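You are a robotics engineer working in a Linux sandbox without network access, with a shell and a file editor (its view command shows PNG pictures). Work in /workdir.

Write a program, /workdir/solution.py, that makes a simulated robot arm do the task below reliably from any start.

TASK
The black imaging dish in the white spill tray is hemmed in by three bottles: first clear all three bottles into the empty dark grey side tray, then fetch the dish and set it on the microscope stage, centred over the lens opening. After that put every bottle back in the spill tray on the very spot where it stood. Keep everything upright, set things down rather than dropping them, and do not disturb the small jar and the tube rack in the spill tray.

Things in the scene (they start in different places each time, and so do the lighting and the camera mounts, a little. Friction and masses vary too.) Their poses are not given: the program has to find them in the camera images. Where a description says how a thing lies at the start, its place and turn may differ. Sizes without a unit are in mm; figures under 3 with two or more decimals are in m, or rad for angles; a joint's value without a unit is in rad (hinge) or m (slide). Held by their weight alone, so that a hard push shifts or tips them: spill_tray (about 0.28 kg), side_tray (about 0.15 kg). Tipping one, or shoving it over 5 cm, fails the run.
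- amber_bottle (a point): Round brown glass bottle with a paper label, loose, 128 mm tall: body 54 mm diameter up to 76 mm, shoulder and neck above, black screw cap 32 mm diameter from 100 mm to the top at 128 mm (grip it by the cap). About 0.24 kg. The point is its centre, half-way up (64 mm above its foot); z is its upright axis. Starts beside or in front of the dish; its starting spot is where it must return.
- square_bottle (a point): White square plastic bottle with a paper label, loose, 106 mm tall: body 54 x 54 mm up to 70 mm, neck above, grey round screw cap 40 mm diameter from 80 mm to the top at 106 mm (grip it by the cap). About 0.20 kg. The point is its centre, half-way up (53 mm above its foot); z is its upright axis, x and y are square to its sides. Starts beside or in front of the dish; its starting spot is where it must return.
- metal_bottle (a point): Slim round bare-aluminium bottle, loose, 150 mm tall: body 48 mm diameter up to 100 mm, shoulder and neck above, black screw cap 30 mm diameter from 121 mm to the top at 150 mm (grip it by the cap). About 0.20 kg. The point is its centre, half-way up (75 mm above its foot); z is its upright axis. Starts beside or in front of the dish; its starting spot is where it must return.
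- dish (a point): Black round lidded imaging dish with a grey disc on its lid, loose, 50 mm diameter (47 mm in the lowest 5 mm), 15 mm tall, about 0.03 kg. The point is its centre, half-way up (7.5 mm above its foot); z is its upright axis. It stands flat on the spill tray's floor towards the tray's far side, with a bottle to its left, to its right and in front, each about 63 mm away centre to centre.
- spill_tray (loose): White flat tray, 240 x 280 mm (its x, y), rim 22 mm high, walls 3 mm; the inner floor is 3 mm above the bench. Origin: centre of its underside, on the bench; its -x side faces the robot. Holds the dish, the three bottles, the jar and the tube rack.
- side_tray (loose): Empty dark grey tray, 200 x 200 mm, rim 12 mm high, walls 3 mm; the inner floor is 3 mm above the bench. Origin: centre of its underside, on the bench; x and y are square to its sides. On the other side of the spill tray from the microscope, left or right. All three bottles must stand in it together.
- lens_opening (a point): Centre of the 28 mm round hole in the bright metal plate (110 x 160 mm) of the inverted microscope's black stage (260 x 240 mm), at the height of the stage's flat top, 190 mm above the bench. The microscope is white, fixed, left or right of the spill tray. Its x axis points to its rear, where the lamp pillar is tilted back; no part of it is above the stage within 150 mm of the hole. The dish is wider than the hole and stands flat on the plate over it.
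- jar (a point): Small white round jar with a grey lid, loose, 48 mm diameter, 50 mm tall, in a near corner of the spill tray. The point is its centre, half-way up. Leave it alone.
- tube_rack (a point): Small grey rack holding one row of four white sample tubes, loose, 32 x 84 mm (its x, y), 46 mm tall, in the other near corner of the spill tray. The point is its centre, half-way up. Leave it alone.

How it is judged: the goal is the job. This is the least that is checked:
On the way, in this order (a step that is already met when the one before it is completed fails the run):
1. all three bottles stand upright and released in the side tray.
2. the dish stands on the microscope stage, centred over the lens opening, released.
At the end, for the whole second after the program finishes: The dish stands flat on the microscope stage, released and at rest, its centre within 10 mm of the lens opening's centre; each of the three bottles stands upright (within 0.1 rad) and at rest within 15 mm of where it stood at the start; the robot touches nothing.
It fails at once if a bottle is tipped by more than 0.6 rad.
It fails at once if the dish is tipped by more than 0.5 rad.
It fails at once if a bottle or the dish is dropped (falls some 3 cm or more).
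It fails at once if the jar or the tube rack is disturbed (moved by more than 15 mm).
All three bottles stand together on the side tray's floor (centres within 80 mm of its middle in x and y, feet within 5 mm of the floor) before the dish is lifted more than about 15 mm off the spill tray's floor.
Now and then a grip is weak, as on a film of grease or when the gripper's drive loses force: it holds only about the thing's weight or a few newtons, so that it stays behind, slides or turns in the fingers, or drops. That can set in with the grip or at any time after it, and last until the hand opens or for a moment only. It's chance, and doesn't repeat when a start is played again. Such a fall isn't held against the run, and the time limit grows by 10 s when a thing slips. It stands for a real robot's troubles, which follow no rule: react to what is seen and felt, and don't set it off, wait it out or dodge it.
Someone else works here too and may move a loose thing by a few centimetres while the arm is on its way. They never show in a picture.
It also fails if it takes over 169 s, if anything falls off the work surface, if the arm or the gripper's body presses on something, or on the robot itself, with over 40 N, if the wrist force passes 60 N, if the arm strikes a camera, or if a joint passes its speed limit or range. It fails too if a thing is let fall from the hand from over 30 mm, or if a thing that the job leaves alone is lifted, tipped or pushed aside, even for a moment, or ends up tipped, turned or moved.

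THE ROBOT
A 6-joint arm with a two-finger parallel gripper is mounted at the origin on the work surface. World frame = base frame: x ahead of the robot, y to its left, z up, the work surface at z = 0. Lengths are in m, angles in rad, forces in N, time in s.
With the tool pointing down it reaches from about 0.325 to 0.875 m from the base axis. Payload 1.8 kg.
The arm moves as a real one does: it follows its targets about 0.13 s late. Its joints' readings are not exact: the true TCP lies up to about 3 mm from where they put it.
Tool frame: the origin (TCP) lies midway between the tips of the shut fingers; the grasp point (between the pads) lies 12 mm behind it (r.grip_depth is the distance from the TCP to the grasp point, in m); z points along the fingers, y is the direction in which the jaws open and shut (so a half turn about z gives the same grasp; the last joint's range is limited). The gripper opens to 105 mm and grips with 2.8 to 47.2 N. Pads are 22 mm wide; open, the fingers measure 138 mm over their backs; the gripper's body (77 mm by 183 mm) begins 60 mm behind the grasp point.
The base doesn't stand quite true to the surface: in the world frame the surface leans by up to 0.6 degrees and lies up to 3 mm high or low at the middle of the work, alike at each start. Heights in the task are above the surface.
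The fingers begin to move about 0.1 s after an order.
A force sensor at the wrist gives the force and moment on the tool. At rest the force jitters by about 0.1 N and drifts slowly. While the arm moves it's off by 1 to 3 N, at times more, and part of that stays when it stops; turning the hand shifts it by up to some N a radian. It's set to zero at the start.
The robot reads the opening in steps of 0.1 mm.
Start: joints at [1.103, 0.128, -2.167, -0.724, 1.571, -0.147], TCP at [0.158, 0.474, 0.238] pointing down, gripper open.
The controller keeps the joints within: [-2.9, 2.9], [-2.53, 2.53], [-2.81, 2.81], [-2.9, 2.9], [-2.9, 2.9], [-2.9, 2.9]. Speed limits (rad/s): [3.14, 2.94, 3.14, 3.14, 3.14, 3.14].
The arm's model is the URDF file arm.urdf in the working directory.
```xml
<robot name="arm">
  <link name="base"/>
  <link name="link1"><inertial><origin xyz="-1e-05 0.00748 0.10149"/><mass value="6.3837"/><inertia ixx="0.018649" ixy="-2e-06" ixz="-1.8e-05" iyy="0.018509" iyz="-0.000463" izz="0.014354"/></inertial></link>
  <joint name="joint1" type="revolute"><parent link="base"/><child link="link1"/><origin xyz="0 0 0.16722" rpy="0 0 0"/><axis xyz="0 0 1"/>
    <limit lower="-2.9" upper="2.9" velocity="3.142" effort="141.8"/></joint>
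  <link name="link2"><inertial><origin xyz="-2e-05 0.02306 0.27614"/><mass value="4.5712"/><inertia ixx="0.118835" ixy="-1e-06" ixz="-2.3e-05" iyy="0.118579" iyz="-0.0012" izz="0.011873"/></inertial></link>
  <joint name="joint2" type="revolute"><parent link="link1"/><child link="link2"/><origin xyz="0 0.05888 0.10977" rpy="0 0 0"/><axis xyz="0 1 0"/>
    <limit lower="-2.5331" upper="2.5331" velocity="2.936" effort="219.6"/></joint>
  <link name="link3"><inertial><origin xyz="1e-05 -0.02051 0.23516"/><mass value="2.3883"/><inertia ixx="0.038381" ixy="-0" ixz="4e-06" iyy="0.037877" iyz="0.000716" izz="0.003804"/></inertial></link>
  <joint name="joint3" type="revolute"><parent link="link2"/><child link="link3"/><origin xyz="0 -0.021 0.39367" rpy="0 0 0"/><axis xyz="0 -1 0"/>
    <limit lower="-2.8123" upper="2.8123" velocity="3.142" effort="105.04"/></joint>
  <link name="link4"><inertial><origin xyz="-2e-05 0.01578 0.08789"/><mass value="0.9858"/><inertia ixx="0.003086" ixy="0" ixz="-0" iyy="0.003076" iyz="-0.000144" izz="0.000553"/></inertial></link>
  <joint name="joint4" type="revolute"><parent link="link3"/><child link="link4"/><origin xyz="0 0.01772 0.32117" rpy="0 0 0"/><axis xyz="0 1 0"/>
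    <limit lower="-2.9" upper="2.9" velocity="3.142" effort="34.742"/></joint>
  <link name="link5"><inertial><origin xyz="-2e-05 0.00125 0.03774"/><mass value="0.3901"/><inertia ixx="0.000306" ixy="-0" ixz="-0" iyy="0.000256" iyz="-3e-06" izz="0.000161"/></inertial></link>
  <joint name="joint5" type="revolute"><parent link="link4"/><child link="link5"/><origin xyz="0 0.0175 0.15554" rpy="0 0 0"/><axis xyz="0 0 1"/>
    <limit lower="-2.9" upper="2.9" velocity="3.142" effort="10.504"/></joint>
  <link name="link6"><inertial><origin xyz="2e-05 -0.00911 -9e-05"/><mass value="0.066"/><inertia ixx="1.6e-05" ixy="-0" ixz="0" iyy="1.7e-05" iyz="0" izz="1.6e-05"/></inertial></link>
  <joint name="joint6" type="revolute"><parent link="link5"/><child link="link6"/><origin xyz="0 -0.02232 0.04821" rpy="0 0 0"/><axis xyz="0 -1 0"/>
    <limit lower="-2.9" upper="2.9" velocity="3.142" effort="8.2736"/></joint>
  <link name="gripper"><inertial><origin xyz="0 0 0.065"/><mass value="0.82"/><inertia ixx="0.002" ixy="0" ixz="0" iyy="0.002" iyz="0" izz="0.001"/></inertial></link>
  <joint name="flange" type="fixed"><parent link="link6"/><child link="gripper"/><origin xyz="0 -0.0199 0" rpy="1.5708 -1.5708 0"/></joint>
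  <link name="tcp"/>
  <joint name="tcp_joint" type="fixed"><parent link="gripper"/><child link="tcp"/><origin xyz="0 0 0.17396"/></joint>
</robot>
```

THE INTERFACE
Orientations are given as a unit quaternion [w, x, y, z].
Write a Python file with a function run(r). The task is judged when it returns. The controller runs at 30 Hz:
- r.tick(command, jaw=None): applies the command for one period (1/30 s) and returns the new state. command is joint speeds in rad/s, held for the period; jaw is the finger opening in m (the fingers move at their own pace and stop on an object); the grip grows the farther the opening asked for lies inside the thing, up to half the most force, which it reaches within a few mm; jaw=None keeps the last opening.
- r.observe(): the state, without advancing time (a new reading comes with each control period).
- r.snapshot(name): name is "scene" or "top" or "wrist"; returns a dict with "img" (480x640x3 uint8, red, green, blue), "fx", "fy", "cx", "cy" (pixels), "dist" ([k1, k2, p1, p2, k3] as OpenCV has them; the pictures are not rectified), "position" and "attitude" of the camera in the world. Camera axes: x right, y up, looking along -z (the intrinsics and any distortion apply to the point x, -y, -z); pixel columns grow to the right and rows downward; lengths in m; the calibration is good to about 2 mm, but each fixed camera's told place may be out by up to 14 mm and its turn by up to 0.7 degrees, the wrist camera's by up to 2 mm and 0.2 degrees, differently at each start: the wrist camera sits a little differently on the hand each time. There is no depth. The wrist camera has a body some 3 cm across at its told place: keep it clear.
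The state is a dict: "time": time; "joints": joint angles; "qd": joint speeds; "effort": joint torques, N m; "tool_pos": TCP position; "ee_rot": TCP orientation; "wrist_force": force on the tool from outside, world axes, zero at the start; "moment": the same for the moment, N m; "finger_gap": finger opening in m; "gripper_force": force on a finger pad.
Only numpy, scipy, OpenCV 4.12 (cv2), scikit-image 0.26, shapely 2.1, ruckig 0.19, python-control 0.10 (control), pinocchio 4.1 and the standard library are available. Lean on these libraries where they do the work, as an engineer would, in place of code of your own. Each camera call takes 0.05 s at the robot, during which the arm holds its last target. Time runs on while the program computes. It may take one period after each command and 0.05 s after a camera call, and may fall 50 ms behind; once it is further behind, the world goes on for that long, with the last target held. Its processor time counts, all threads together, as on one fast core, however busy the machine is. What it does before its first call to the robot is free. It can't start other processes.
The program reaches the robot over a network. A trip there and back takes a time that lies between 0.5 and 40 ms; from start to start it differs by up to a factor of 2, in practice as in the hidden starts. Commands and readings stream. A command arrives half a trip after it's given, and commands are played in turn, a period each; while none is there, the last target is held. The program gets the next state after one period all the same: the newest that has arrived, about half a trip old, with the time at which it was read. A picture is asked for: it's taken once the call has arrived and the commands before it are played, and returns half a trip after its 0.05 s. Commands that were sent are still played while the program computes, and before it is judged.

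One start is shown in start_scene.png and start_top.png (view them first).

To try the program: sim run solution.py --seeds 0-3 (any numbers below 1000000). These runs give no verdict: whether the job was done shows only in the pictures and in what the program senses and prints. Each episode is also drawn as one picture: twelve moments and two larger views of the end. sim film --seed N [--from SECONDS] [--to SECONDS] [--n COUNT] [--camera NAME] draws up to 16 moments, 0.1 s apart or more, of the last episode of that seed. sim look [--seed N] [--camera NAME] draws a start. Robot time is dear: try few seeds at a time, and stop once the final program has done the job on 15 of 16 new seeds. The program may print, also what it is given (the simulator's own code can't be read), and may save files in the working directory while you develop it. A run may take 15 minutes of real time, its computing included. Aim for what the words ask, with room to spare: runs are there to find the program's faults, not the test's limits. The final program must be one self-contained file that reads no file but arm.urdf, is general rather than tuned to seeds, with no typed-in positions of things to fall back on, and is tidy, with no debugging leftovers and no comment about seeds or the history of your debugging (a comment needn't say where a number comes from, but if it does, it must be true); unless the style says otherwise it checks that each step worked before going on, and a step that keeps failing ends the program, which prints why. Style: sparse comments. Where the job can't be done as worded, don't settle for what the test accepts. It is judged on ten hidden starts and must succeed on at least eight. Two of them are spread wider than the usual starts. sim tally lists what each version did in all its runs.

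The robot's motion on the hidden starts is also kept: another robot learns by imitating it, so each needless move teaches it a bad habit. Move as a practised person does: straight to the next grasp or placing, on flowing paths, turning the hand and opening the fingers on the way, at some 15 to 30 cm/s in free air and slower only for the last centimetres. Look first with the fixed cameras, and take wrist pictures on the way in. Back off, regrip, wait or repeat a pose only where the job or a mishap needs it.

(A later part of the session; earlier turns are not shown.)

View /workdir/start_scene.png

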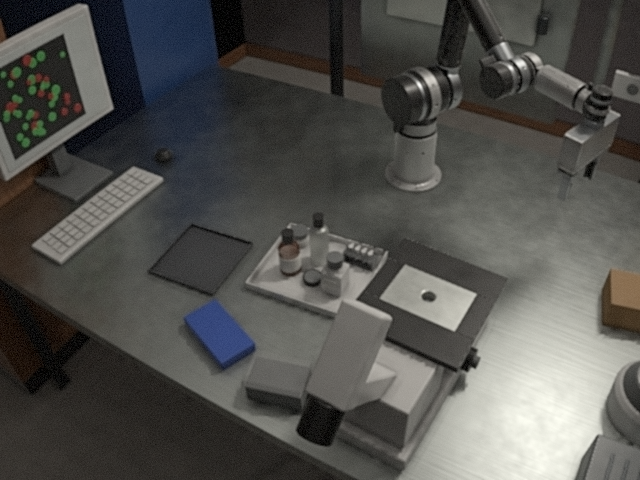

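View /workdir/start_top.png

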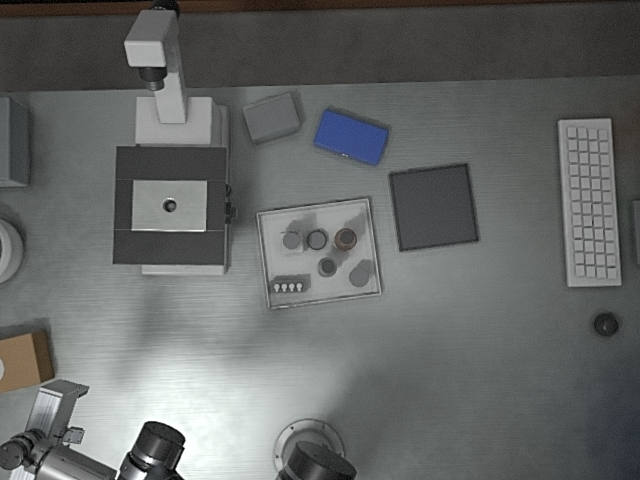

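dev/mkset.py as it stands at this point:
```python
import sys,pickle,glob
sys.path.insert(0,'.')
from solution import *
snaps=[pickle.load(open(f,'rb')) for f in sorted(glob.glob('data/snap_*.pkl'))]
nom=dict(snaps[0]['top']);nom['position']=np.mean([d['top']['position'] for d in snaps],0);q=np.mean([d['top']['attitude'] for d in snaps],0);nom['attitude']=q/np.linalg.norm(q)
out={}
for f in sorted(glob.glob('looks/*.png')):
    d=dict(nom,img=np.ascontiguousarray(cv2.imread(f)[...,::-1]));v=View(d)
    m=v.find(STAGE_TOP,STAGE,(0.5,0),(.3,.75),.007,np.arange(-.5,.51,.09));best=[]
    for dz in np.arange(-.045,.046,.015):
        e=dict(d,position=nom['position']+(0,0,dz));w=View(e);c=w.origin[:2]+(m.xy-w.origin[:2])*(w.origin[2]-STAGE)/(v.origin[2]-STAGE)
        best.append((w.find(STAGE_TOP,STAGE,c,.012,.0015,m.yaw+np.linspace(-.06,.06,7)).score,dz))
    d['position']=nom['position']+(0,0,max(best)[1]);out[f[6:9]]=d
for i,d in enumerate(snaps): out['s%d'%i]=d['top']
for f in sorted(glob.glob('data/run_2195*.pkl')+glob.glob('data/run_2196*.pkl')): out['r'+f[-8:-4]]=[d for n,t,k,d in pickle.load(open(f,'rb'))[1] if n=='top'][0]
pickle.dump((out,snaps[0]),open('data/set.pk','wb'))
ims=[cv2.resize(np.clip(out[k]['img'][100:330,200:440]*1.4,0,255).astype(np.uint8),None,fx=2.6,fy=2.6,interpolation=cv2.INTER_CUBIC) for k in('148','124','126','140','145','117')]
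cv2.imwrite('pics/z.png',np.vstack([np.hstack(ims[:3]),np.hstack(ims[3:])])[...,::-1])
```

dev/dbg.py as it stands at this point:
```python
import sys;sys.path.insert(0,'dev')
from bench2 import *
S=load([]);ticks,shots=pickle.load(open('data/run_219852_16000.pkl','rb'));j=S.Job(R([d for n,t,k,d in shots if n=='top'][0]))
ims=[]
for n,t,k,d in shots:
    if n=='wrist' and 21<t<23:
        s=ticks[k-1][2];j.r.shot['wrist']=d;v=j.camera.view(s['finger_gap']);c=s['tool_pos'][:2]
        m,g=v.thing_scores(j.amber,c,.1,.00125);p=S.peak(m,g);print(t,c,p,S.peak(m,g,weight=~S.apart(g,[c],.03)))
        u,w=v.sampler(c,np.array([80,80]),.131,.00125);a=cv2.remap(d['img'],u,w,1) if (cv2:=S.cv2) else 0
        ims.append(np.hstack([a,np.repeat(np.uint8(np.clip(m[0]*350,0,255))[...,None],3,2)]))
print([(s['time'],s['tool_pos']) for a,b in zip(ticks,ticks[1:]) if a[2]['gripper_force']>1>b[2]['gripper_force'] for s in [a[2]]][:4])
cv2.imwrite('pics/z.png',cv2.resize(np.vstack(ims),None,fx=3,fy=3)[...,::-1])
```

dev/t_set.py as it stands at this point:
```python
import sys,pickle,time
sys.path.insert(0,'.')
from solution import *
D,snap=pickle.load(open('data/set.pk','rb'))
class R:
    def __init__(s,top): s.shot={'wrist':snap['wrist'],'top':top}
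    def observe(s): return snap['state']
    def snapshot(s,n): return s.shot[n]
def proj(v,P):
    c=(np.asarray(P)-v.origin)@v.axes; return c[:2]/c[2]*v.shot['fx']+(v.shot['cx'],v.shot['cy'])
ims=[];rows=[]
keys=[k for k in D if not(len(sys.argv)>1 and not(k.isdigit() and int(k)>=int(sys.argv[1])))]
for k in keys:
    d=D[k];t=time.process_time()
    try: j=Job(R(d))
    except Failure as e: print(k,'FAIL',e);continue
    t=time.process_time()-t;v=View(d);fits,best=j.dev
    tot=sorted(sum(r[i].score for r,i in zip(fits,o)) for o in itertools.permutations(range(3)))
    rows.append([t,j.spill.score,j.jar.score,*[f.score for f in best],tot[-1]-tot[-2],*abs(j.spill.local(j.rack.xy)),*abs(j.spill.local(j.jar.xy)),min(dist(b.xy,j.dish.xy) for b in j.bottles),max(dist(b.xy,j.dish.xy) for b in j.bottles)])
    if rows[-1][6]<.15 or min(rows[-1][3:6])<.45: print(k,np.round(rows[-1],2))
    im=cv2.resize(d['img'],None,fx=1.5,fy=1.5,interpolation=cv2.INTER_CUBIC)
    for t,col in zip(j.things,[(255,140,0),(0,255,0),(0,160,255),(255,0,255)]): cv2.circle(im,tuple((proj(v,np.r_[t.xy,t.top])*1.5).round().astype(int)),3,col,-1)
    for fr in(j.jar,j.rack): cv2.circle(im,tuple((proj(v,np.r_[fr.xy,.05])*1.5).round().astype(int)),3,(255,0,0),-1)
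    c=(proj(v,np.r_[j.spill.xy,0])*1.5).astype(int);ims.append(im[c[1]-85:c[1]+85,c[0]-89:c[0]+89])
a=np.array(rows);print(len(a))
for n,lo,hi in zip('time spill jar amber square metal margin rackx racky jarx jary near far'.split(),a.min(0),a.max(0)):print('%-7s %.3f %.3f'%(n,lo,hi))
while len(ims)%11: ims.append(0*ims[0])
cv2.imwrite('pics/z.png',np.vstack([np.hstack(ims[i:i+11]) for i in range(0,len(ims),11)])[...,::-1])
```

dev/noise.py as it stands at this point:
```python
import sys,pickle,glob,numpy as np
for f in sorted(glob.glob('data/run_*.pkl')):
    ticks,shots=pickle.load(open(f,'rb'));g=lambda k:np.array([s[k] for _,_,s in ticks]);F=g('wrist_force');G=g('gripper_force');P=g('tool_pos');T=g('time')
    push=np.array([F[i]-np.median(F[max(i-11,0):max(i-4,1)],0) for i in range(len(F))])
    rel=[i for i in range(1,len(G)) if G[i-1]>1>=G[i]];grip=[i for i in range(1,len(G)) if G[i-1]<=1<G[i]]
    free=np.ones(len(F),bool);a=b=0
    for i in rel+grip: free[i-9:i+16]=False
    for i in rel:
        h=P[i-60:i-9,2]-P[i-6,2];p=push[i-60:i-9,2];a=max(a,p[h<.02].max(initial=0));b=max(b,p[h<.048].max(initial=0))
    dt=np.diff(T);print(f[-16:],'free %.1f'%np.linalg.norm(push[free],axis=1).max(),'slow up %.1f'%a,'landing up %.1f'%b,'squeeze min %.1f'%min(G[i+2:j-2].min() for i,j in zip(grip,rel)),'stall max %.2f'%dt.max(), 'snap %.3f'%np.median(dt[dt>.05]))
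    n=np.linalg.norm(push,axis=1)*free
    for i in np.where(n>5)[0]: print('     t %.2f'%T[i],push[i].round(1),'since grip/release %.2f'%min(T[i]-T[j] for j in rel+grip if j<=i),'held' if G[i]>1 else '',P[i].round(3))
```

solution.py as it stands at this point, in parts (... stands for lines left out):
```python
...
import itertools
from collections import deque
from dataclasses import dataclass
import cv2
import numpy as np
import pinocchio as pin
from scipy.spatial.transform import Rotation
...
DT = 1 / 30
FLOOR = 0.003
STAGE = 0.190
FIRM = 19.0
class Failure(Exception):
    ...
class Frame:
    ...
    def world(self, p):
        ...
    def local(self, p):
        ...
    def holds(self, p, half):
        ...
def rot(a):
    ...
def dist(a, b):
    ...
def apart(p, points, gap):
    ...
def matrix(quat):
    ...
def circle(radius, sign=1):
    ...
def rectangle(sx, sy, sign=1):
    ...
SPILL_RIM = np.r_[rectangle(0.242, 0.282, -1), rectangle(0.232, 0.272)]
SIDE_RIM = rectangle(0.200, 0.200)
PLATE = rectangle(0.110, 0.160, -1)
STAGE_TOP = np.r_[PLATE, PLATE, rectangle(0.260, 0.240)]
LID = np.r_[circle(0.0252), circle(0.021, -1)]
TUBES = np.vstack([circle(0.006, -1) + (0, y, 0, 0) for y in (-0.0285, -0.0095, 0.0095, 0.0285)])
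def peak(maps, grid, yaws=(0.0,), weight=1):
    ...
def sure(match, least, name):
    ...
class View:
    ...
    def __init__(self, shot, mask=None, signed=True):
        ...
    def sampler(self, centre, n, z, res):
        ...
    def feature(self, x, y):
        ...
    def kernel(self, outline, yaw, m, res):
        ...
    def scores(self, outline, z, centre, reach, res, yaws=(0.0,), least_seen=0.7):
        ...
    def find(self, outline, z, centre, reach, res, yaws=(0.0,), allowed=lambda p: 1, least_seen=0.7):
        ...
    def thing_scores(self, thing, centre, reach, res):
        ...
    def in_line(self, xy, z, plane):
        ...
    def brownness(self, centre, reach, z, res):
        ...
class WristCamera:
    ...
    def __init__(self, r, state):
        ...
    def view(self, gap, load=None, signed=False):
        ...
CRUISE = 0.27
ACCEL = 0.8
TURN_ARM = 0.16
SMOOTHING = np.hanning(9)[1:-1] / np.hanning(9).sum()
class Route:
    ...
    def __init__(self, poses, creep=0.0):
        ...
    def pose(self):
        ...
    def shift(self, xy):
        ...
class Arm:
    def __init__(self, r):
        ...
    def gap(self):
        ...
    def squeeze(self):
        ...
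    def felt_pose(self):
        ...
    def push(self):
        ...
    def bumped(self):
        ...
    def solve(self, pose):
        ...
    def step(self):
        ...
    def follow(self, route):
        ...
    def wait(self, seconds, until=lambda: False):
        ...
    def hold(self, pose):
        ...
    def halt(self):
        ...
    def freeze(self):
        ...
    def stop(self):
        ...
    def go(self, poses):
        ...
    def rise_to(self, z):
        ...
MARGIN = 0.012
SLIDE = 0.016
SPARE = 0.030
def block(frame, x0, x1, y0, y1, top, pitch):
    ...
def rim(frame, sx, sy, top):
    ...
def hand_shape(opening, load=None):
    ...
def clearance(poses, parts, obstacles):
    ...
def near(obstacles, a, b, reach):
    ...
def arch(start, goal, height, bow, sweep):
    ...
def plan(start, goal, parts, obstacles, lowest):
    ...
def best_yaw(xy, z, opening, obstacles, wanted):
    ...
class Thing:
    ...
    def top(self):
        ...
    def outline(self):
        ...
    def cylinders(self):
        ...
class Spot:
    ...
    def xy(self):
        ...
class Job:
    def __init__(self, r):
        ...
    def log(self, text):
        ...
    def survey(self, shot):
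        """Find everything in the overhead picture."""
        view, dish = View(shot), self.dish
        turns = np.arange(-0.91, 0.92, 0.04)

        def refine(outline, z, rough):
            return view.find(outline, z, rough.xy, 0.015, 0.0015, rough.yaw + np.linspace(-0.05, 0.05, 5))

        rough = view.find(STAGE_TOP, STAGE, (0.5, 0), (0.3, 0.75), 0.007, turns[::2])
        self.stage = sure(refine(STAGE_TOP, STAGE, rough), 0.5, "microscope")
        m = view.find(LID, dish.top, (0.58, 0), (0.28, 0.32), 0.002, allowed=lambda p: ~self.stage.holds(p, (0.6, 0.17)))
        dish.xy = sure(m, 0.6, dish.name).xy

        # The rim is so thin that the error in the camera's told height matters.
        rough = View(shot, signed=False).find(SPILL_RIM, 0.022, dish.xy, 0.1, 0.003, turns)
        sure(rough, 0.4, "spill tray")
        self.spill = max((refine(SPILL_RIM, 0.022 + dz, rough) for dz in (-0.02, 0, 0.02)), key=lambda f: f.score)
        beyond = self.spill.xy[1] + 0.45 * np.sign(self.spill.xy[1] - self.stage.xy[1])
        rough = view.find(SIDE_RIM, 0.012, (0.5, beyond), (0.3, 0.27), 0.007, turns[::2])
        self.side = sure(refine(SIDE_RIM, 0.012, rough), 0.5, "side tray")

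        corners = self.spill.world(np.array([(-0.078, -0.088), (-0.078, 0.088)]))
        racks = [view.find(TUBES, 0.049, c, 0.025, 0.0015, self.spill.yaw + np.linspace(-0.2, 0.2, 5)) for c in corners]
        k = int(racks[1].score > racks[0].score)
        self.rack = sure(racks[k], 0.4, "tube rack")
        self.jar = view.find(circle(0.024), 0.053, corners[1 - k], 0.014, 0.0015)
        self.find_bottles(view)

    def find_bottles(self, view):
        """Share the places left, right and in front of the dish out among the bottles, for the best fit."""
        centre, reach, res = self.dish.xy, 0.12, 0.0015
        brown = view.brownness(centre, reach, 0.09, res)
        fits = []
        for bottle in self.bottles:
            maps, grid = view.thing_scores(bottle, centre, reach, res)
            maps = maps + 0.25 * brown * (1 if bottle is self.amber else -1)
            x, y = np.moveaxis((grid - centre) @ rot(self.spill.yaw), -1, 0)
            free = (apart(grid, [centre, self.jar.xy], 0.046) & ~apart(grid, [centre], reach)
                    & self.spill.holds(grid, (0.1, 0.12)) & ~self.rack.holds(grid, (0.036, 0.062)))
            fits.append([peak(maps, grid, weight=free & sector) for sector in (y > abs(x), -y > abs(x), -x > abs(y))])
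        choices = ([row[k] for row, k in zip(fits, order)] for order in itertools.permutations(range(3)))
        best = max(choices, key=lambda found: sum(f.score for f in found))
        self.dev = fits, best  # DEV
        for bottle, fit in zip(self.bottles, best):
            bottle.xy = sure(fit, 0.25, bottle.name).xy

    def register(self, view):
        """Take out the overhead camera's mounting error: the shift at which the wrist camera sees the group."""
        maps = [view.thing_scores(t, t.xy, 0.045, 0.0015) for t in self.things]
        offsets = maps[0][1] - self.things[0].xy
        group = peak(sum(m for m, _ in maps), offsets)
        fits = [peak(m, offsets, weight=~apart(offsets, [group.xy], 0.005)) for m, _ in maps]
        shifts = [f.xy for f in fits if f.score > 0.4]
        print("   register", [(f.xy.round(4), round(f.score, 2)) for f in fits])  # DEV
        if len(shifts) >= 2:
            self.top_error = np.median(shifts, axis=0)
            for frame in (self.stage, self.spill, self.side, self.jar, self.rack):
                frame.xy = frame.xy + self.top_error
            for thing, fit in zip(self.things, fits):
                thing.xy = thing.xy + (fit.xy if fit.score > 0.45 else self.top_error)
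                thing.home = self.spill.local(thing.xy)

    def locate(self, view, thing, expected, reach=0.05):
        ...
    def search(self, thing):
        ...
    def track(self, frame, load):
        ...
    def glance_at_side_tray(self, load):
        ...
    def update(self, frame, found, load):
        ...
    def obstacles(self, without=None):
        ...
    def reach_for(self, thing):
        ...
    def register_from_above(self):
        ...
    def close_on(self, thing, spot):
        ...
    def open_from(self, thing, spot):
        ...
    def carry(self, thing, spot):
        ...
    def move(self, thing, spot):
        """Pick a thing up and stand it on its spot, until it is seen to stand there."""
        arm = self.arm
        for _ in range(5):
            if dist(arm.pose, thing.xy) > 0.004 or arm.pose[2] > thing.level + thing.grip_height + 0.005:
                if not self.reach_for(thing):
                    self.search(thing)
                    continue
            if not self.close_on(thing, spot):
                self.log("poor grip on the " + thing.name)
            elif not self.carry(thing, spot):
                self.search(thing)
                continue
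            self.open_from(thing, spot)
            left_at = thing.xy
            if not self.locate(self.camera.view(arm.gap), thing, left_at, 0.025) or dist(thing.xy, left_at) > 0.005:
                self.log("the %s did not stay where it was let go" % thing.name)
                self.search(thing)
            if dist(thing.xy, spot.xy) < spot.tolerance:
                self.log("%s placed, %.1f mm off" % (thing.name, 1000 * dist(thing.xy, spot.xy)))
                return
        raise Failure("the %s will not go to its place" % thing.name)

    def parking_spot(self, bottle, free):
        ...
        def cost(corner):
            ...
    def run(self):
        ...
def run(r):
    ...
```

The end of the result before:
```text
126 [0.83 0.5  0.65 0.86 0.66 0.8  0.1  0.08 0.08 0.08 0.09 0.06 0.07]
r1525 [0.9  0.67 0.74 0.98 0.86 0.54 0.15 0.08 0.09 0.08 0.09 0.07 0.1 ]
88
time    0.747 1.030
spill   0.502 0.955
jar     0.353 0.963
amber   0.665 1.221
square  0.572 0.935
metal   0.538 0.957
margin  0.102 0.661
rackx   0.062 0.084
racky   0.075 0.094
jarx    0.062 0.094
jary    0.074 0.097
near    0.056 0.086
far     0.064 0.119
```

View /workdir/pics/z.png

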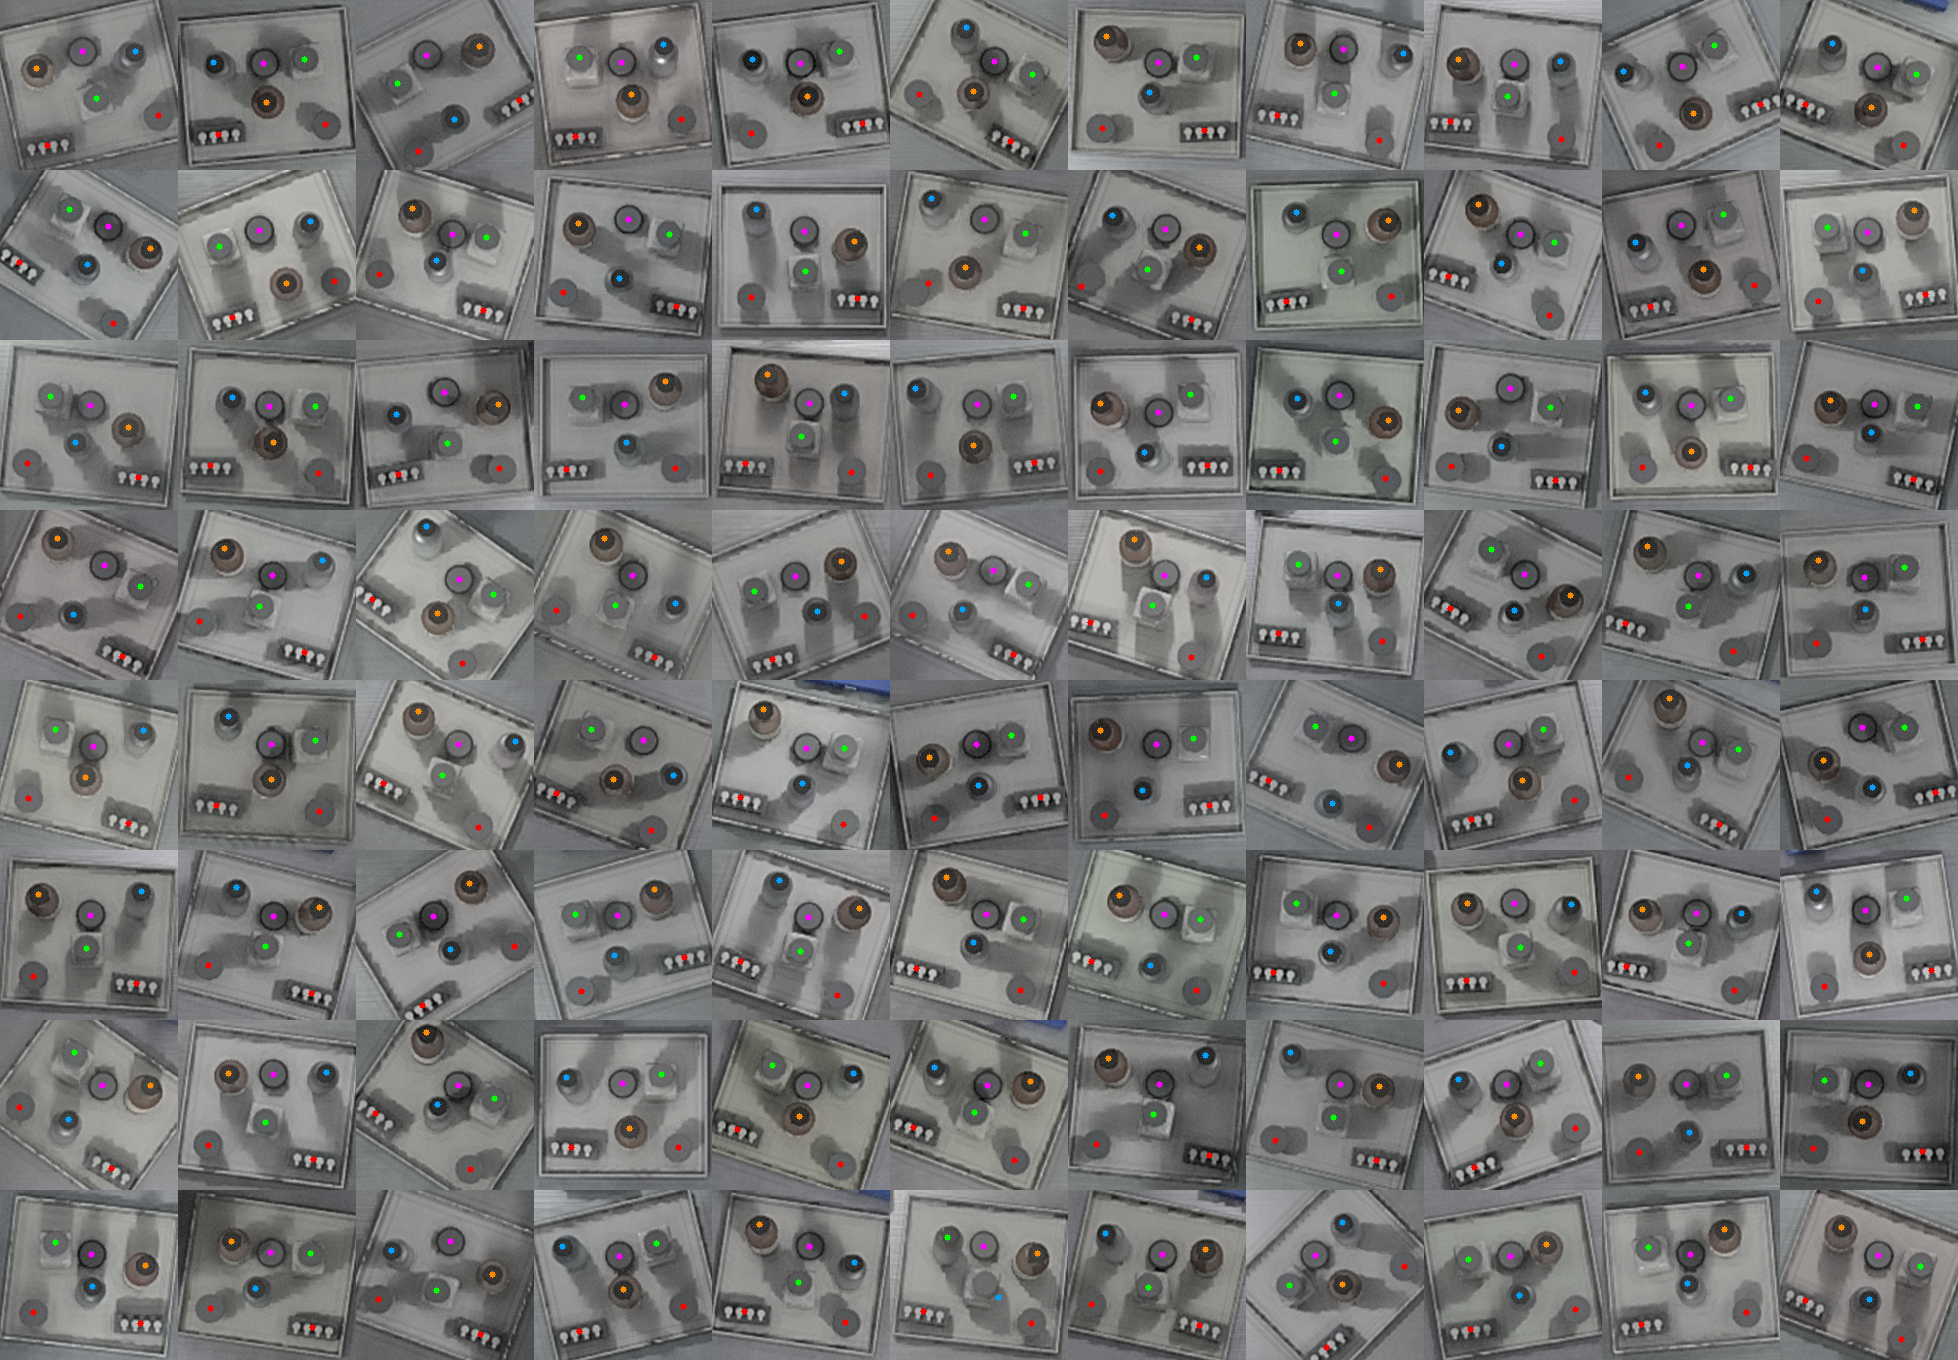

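```bash
cd /workdir; cat > dev/t_cue.py <<'E'
import sys,pickle
sys.path.insert(0,'.')
from solution import *
D,snap=pickle.load(open('data/set.pk','rb'))
class R:
    def __init__(s,top): s.shot={'wrist':snap['wrist'],'top':top}
    def observe(s): return snap['state']
    def snapshot(s,n): return s.shot[n]
rows=[];ims=[]
for k,d in D.items():
    j=Job(R(d));fits,best=j.dev;v=View(d);u=View(d,signed=False)
    sq,me=fits[1].index(best[1]) if 0 else [f is best[1] for f in fits[1]].index(True),[f is best[2] for f in fits[2]].index(True)
    if k=='r1525': sq,me=me,sq
    def pat(xy,z,n=24,res=.0015): a,b=v.sampler(xy,np.array([n,n]),z,res);return cv2.remap(v.grey,a,b,1)
    r=np.hypot(*np.mgrid[-24:25,-24:25])*.0015
    def cues(xy):
        return [np.log(np.median(pat(xy,.109)[r<.012])),np.log(np.median(pat(xy,.073)[(r>.0225)&(r<.027)])),u.find(rectangle(.054,.054),.073,xy,.003,.0015,j.spill.yaw+np.arange(-.7,.8,.14)).score,v.find(circle(.0196),.109,xy,.002,.001).score]
    a,b=np.array(cues(fits[1][sq].xy)),np.array(cues(fits[1][me].xy))
    top=[v.find(circle(.0147),.153,fits[2][i].xy,.002,.001).score for i in(me,sq)]
    rows.append(np.r_[a-b,top[0]-top[1],fits[1][sq].score-fits[1][me].score,fits[2][me].score-fits[2][sq].score])
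    if k in('r1525','126','145','124'): print(k,rows[-1].round(2),[[round(f.score,2) for f in r_] for r_ in fits],sq,me)
np.set_printoptions(suppress=True,precision=2);print('inside ring box sqtop metaltop sqfit mefit');print(np.percentile(rows,[0,2,10,50,100],axis=0))
E
python dev/t_cue.py
```

```text
124 [ 0.73  0.02  0.31 -0.18  0.54 -0.13  0.39] [[0.87, 0.67, 0.51], [0.8, 0.38, 0.68], [0.85, 0.38, 0.46]] 2 0
126 [ 0.46  0.19  0.09 -0.25  0.44 -0.22  0.33] [[0.86, 0.81, 0.49], [0.51, 0.89, 0.66], [0.46, 0.8, 0.48]] 2 1
145 [ 0.59  0.14  0.19 -0.41  0.48 -0.21  0.4 ] [[0.67, 0.46, 1.12], [0.79, 0.57, 0.41], [0.85, 0.45, 0.63]] 1 0
r1525 [ 0.27 -0.03  0.14 -0.39  0.3  -0.37  0.22] [[0.77, 0.98, 0.52], [0.86, 0.39, 0.49], [0.76, 0.42, 0.54]] 2 0
inside ring box sqtop metaltop sqfit mefit
[[-0.02 -0.21 -0.12 -0.41  0.3  -0.37  0.22]
 [ 0.29 -0.16 -0.09 -0.38  0.36 -0.24  0.32]
 [ 0.4  -0.09 -0.   -0.14  0.43 -0.14  0.37]
 [ 0.56  0.07  0.14  0.01  0.52 -0.    0.44]
 [ 0.98  0.4   0.33  0.36  0.66  0.33  0.59]]
```

```bash
cd /workdir; python - <<'E'
s=open('solution.py').read()
def rep(a,b):
    global s
    assert s.count(a)>=1,a
    s=s.replace(a,b)
rep("self.dish.xy, 0.12, 0.0015","self.dish.xy, 0.135, 0.0015")
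rep('''        best = max(choices, key=lambda found: sum(f.score for f in found))
''','''        # The square bottle's outline fits the others' bodies too, so it has no say.
        best = max(choices, key=lambda found: sum(f.score for b, f in zip(self.bottles, found) if b.round))
''')
rep('''            bottle.xy = sure(fit, 0.25, bottle.name).xy
''','''            bottle.xy = sure(fit, 0.25, bottle.name).xy
            if fit.score > 0.7:
                bottle.home = self.spill.local(bottle.xy)
''')
rep("self.jar = view.find(circle(0.024), 0.053, corners[1 - k], 0.014, 0.0015)",'self.jar = sure(view.find(JAR_LID, 0.053, corners[1 - k], 0.014, 0.0015), 0.2, "jar")')
rep("TUBES = ","JAR_LID = circle(0.024)\nTUBES = ")
rep('''                thing.home = self.spill.local(thing.xy)
''','''                if fit.score > 0.45:
                    thing.home = self.spill.local(thing.xy)
            jar = view.find(JAR_LID, 0.053, self.jar.xy, 0.02, 0.0015)
            print("   jar", (jar.xy - self.jar.xy).round(4), "%.2f" % jar.score)  # DEV
            if jar.score > 0.55:
                self.jar = jar
''')
rep('''            if not self.close_on(thing, spot):''','''            if thing.home is None:
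                thing.home = self.spill.local(thing.xy)
            if not self.close_on(thing, spot):''')
open('solution.py','w').write(s)
s=open('dev/t_set.py').read()
s=s.replace("sum(r[i].score for r,i in zip(fits,o))","fits[0][o[0]].score+fits[2][o[2]].score").replace("<.15 or","<.25 or");open('dev/t_set.py','w').write(s)
E
for s in $(seq 160 219); do p=$(sim look --seed $s --camera top | awk '{print $2}'); mv $p looks/$s.png; done; python dev/mkset.py; python dev/t_set.py; python dev/t_set.py 160 > /dev/null
cat > dev/t_reg.py <<'E'
import sys,pickle,glob
sys.path.insert(0,'.')
from solution import *
D,snap=pickle.load(open('data/set.pk','rb'))
class R:
    def __init__(s,top): s.shot={'wrist':snap['wrist'],'top':top}
    def observe(s): return snap['state']
    def snapshot(s,n): return s.shot[n]
import io,contextlib,re
for f in sorted(glob.glob('data/run_*.pkl')):
    ticks,shots=pickle.load(open(f,'rb'));j=Job(R([d for n,t,k,d in shots if n=='top'][0]))
    n,t,k,d=[x for x in shots if x[0]=='wrist' and x[2]>0][0];j.r.shot['wrist']=d;b=io.StringIO()
    with contextlib.redirect_stdout(b): j.register(j.camera.view(ticks[k-1][2]['finger_gap']))
    L=b.getvalue().split('\n');print(f[-9:-4],re.findall(r'\), (-?[\d.]+)\)',L[0]),L[1])
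E
python dev/t_reg.py
```

View /workdir/pics/z.png

```text
124 [0.9  0.67 0.79 0.67 0.68 0.84 0.16 0.07 0.09 0.08 0.07 0.08 0.09]
178 FAIL cannot find the square bottle
191 [0.9  0.66 0.88 0.96 0.68 0.67 0.21 0.08 0.09 0.08 0.08 0.06 0.08]
192 [0.96 0.95 0.78 1.05 0.43 0.84 0.49 0.07 0.08 0.07 0.09 0.06 0.09]
209 [0.95 0.51 0.88 0.96 0.82 0.73 0.24 0.07 0.09 0.07 0.09 0.06 0.07]
215 [0.93 0.58 0.64 0.97 0.83 0.81 0.25 0.08 0.09 0.08 0.09 0.08 0.1 ]
r1525 [1.12 0.67 0.74 0.98 0.49 0.76 0.22 0.08 0.09 0.08 0.09 0.06 0.08]
147
time    0.772 1.154
spill   0.502 0.955
jar     0.353 0.963
amber   0.665 1.221
square  0.427 0.935
metal   0.667 0.957
margin  0.156 0.598
rackx   0.062 0.084
racky   0.073 0.095
jarx    0.062 0.094
jary    0.074 0.097
near    0.056 0.086
far     0.064 0.119
16220 ['0.69', '0.62', '0.71', '0.51']    jar [0.01   0.0016] 0.43
16222 ['0.62', '0.7', '0.11', '0.71']    jar [0.0048 0.0019] 0.47
16224 ['0.68', '0.78', '0.8', '0.88']    jar [0.0043 0.0025] 0.76
31530 ['0.69', '0.52', '0.72', '0.32']    jar [0.0002 0.0013] 0.50
31524 ['0.68', '0.69', '0.32', '0.88']    jar [-0.0004 -0.0008] 0.56
31525 ['0.69', '0.55', '0.65', '0.91']    jar [0.0045 0.0004] 0.64
31528 ['0.49', '0.74', '0.73', '0.9']    jar [-0.0008 -0.0017] 0.65
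_3843 ['0.68', '0.61', '0.12', '0.51']    jar [-0.0086  0.0181] 0.36
_4191 ['0.68', '0.71', '0.66', '0.85']    jar [-0.0001 -0.0013] 0.54
_4292 ['0.71', '0.75', '0.72', '0.81']    jar [ 0.001  -0.0012] 0.59
_4573 ['0.65', '0.67', '0.65', '0.88']    jar [ 0.0048 -0.0018] 0.41
16000 ['0.0', '0.48', '0.66', '0.76']    jar [0.0015 0.0027] 0.58
16001 ['0.82', '0.67', '0.55', '0.94']    jar [ 0.0015 -0.0029] 0.63
23002 ['0.81', '0.67', '0.53', '0.93']    jar [ 0.0015 -0.0029] 0.64
23001 ['0.0', '0.46', '0.66', '0.76']    jar [0.0015 0.0027] 0.59
31747 ['0.61', '0.74', '0.76', '0.96']    jar [0.0025 0.002 ] 0.66
31746 ['0.57', '0.74', '0.72', '0.79']    jar [0.0032 0.0005] 0.63
```

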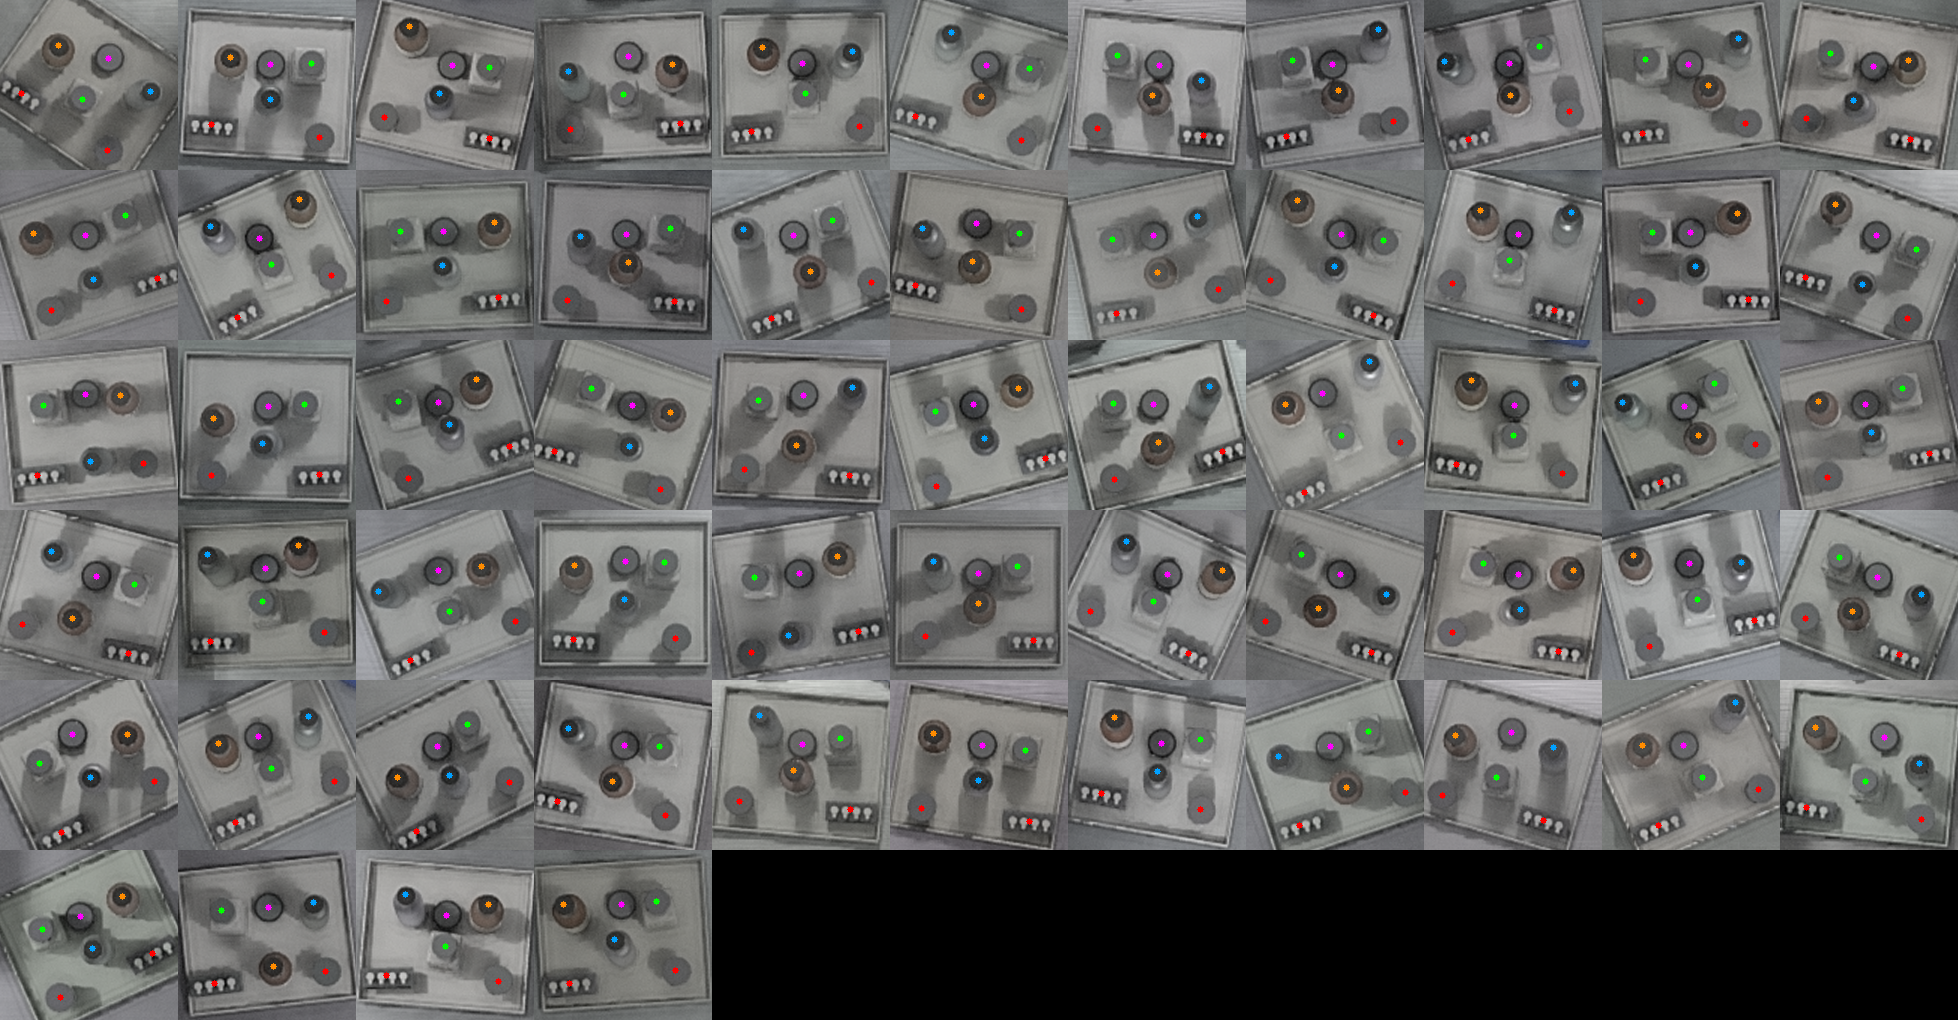

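```bash
cd /workdir; cat > dev/dbg.py <<'E'
import sys,pickle
sys.path.insert(0,'.')
import solution as S
from solution import *
D,snap=pickle.load(open('data/set.pk','rb'))
class R:
    def __init__(s,top): s.shot={'wrist':snap['wrist'],'top':top}
    def observe(s): return snap['state']
    def snapshot(s,n): return s.shot[n]
S.sure=lambda m,*a:m
j=Job(R(D['178']));print(j.spill,j.dish.xy,j.jar,j.rack,j.stage);print([[(round(f.score,2),(1000*(f.xy-j.dish.xy)@rot(j.spill.yaw)).round()) for f in r] for r in j.dev[0]])
A=[]
for k,d in D.items():
    if k=='178':continue
    j=Job(R(d));a=np.sort([np.degrees(np.arctan2(*((b.xy-j.dish.xy)@rot(j.spill.yaw))[::-1]))%360 for b in j.bottles]);A.append(np.r_[a,np.diff(a)])
print(np.percentile(A,[0,2,50,98,100],axis=0).round())
cv2.imwrite('pics/z.png',cv2.resize(np.clip(D['178']['img'][60:360,120:520]*1.3,0,255).astype(np.uint8),None,fx=3,fy=3,interpolation=cv2.INTER_CUBIC)[...,::-1])
E
python dev/dbg.py
```

View /workdir/pics/z.png

```text
Frame(xy=array([0.55216221, 0.08714612]), yaw=0.2821260734274994, score=0.8491925597190857) [0.54893335 0.17224337] Frame(xy=array([ 0.49607218, -0.01624199]), yaw=0.0, score=0.9037420749664307) Frame(xy=array([0.45760111, 0.14849379]), yaw=0.2875444213673483, score=0.8878237009048462) Frame(xy=array([ 0.56313093, -0.40334096]), yaw=0.16516015714267362, score=0.9452555179595947)
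[[(0.3, array([-32.,  34.])), (0.88, array([-60., -87.])), (0.31, array([-32., -32.]))], [(0.22, array([-30.,  38.])), (0.79, array([-61., -94.])), (0.26, array([-77., -71.]))], [(0.27, array([27., 38.])), (0.89, array([-61., -89.])), (0.29, array([-47.,  38.]))]]
[[ 67. 166. 229.  50.  59.]
 [ 69. 169. 237.  59.  62.]
 [ 92. 179. 268.  88.  88.]
 [122. 191. 292. 112. 112.]
 [126. 206. 293. 117. 114.]]
```

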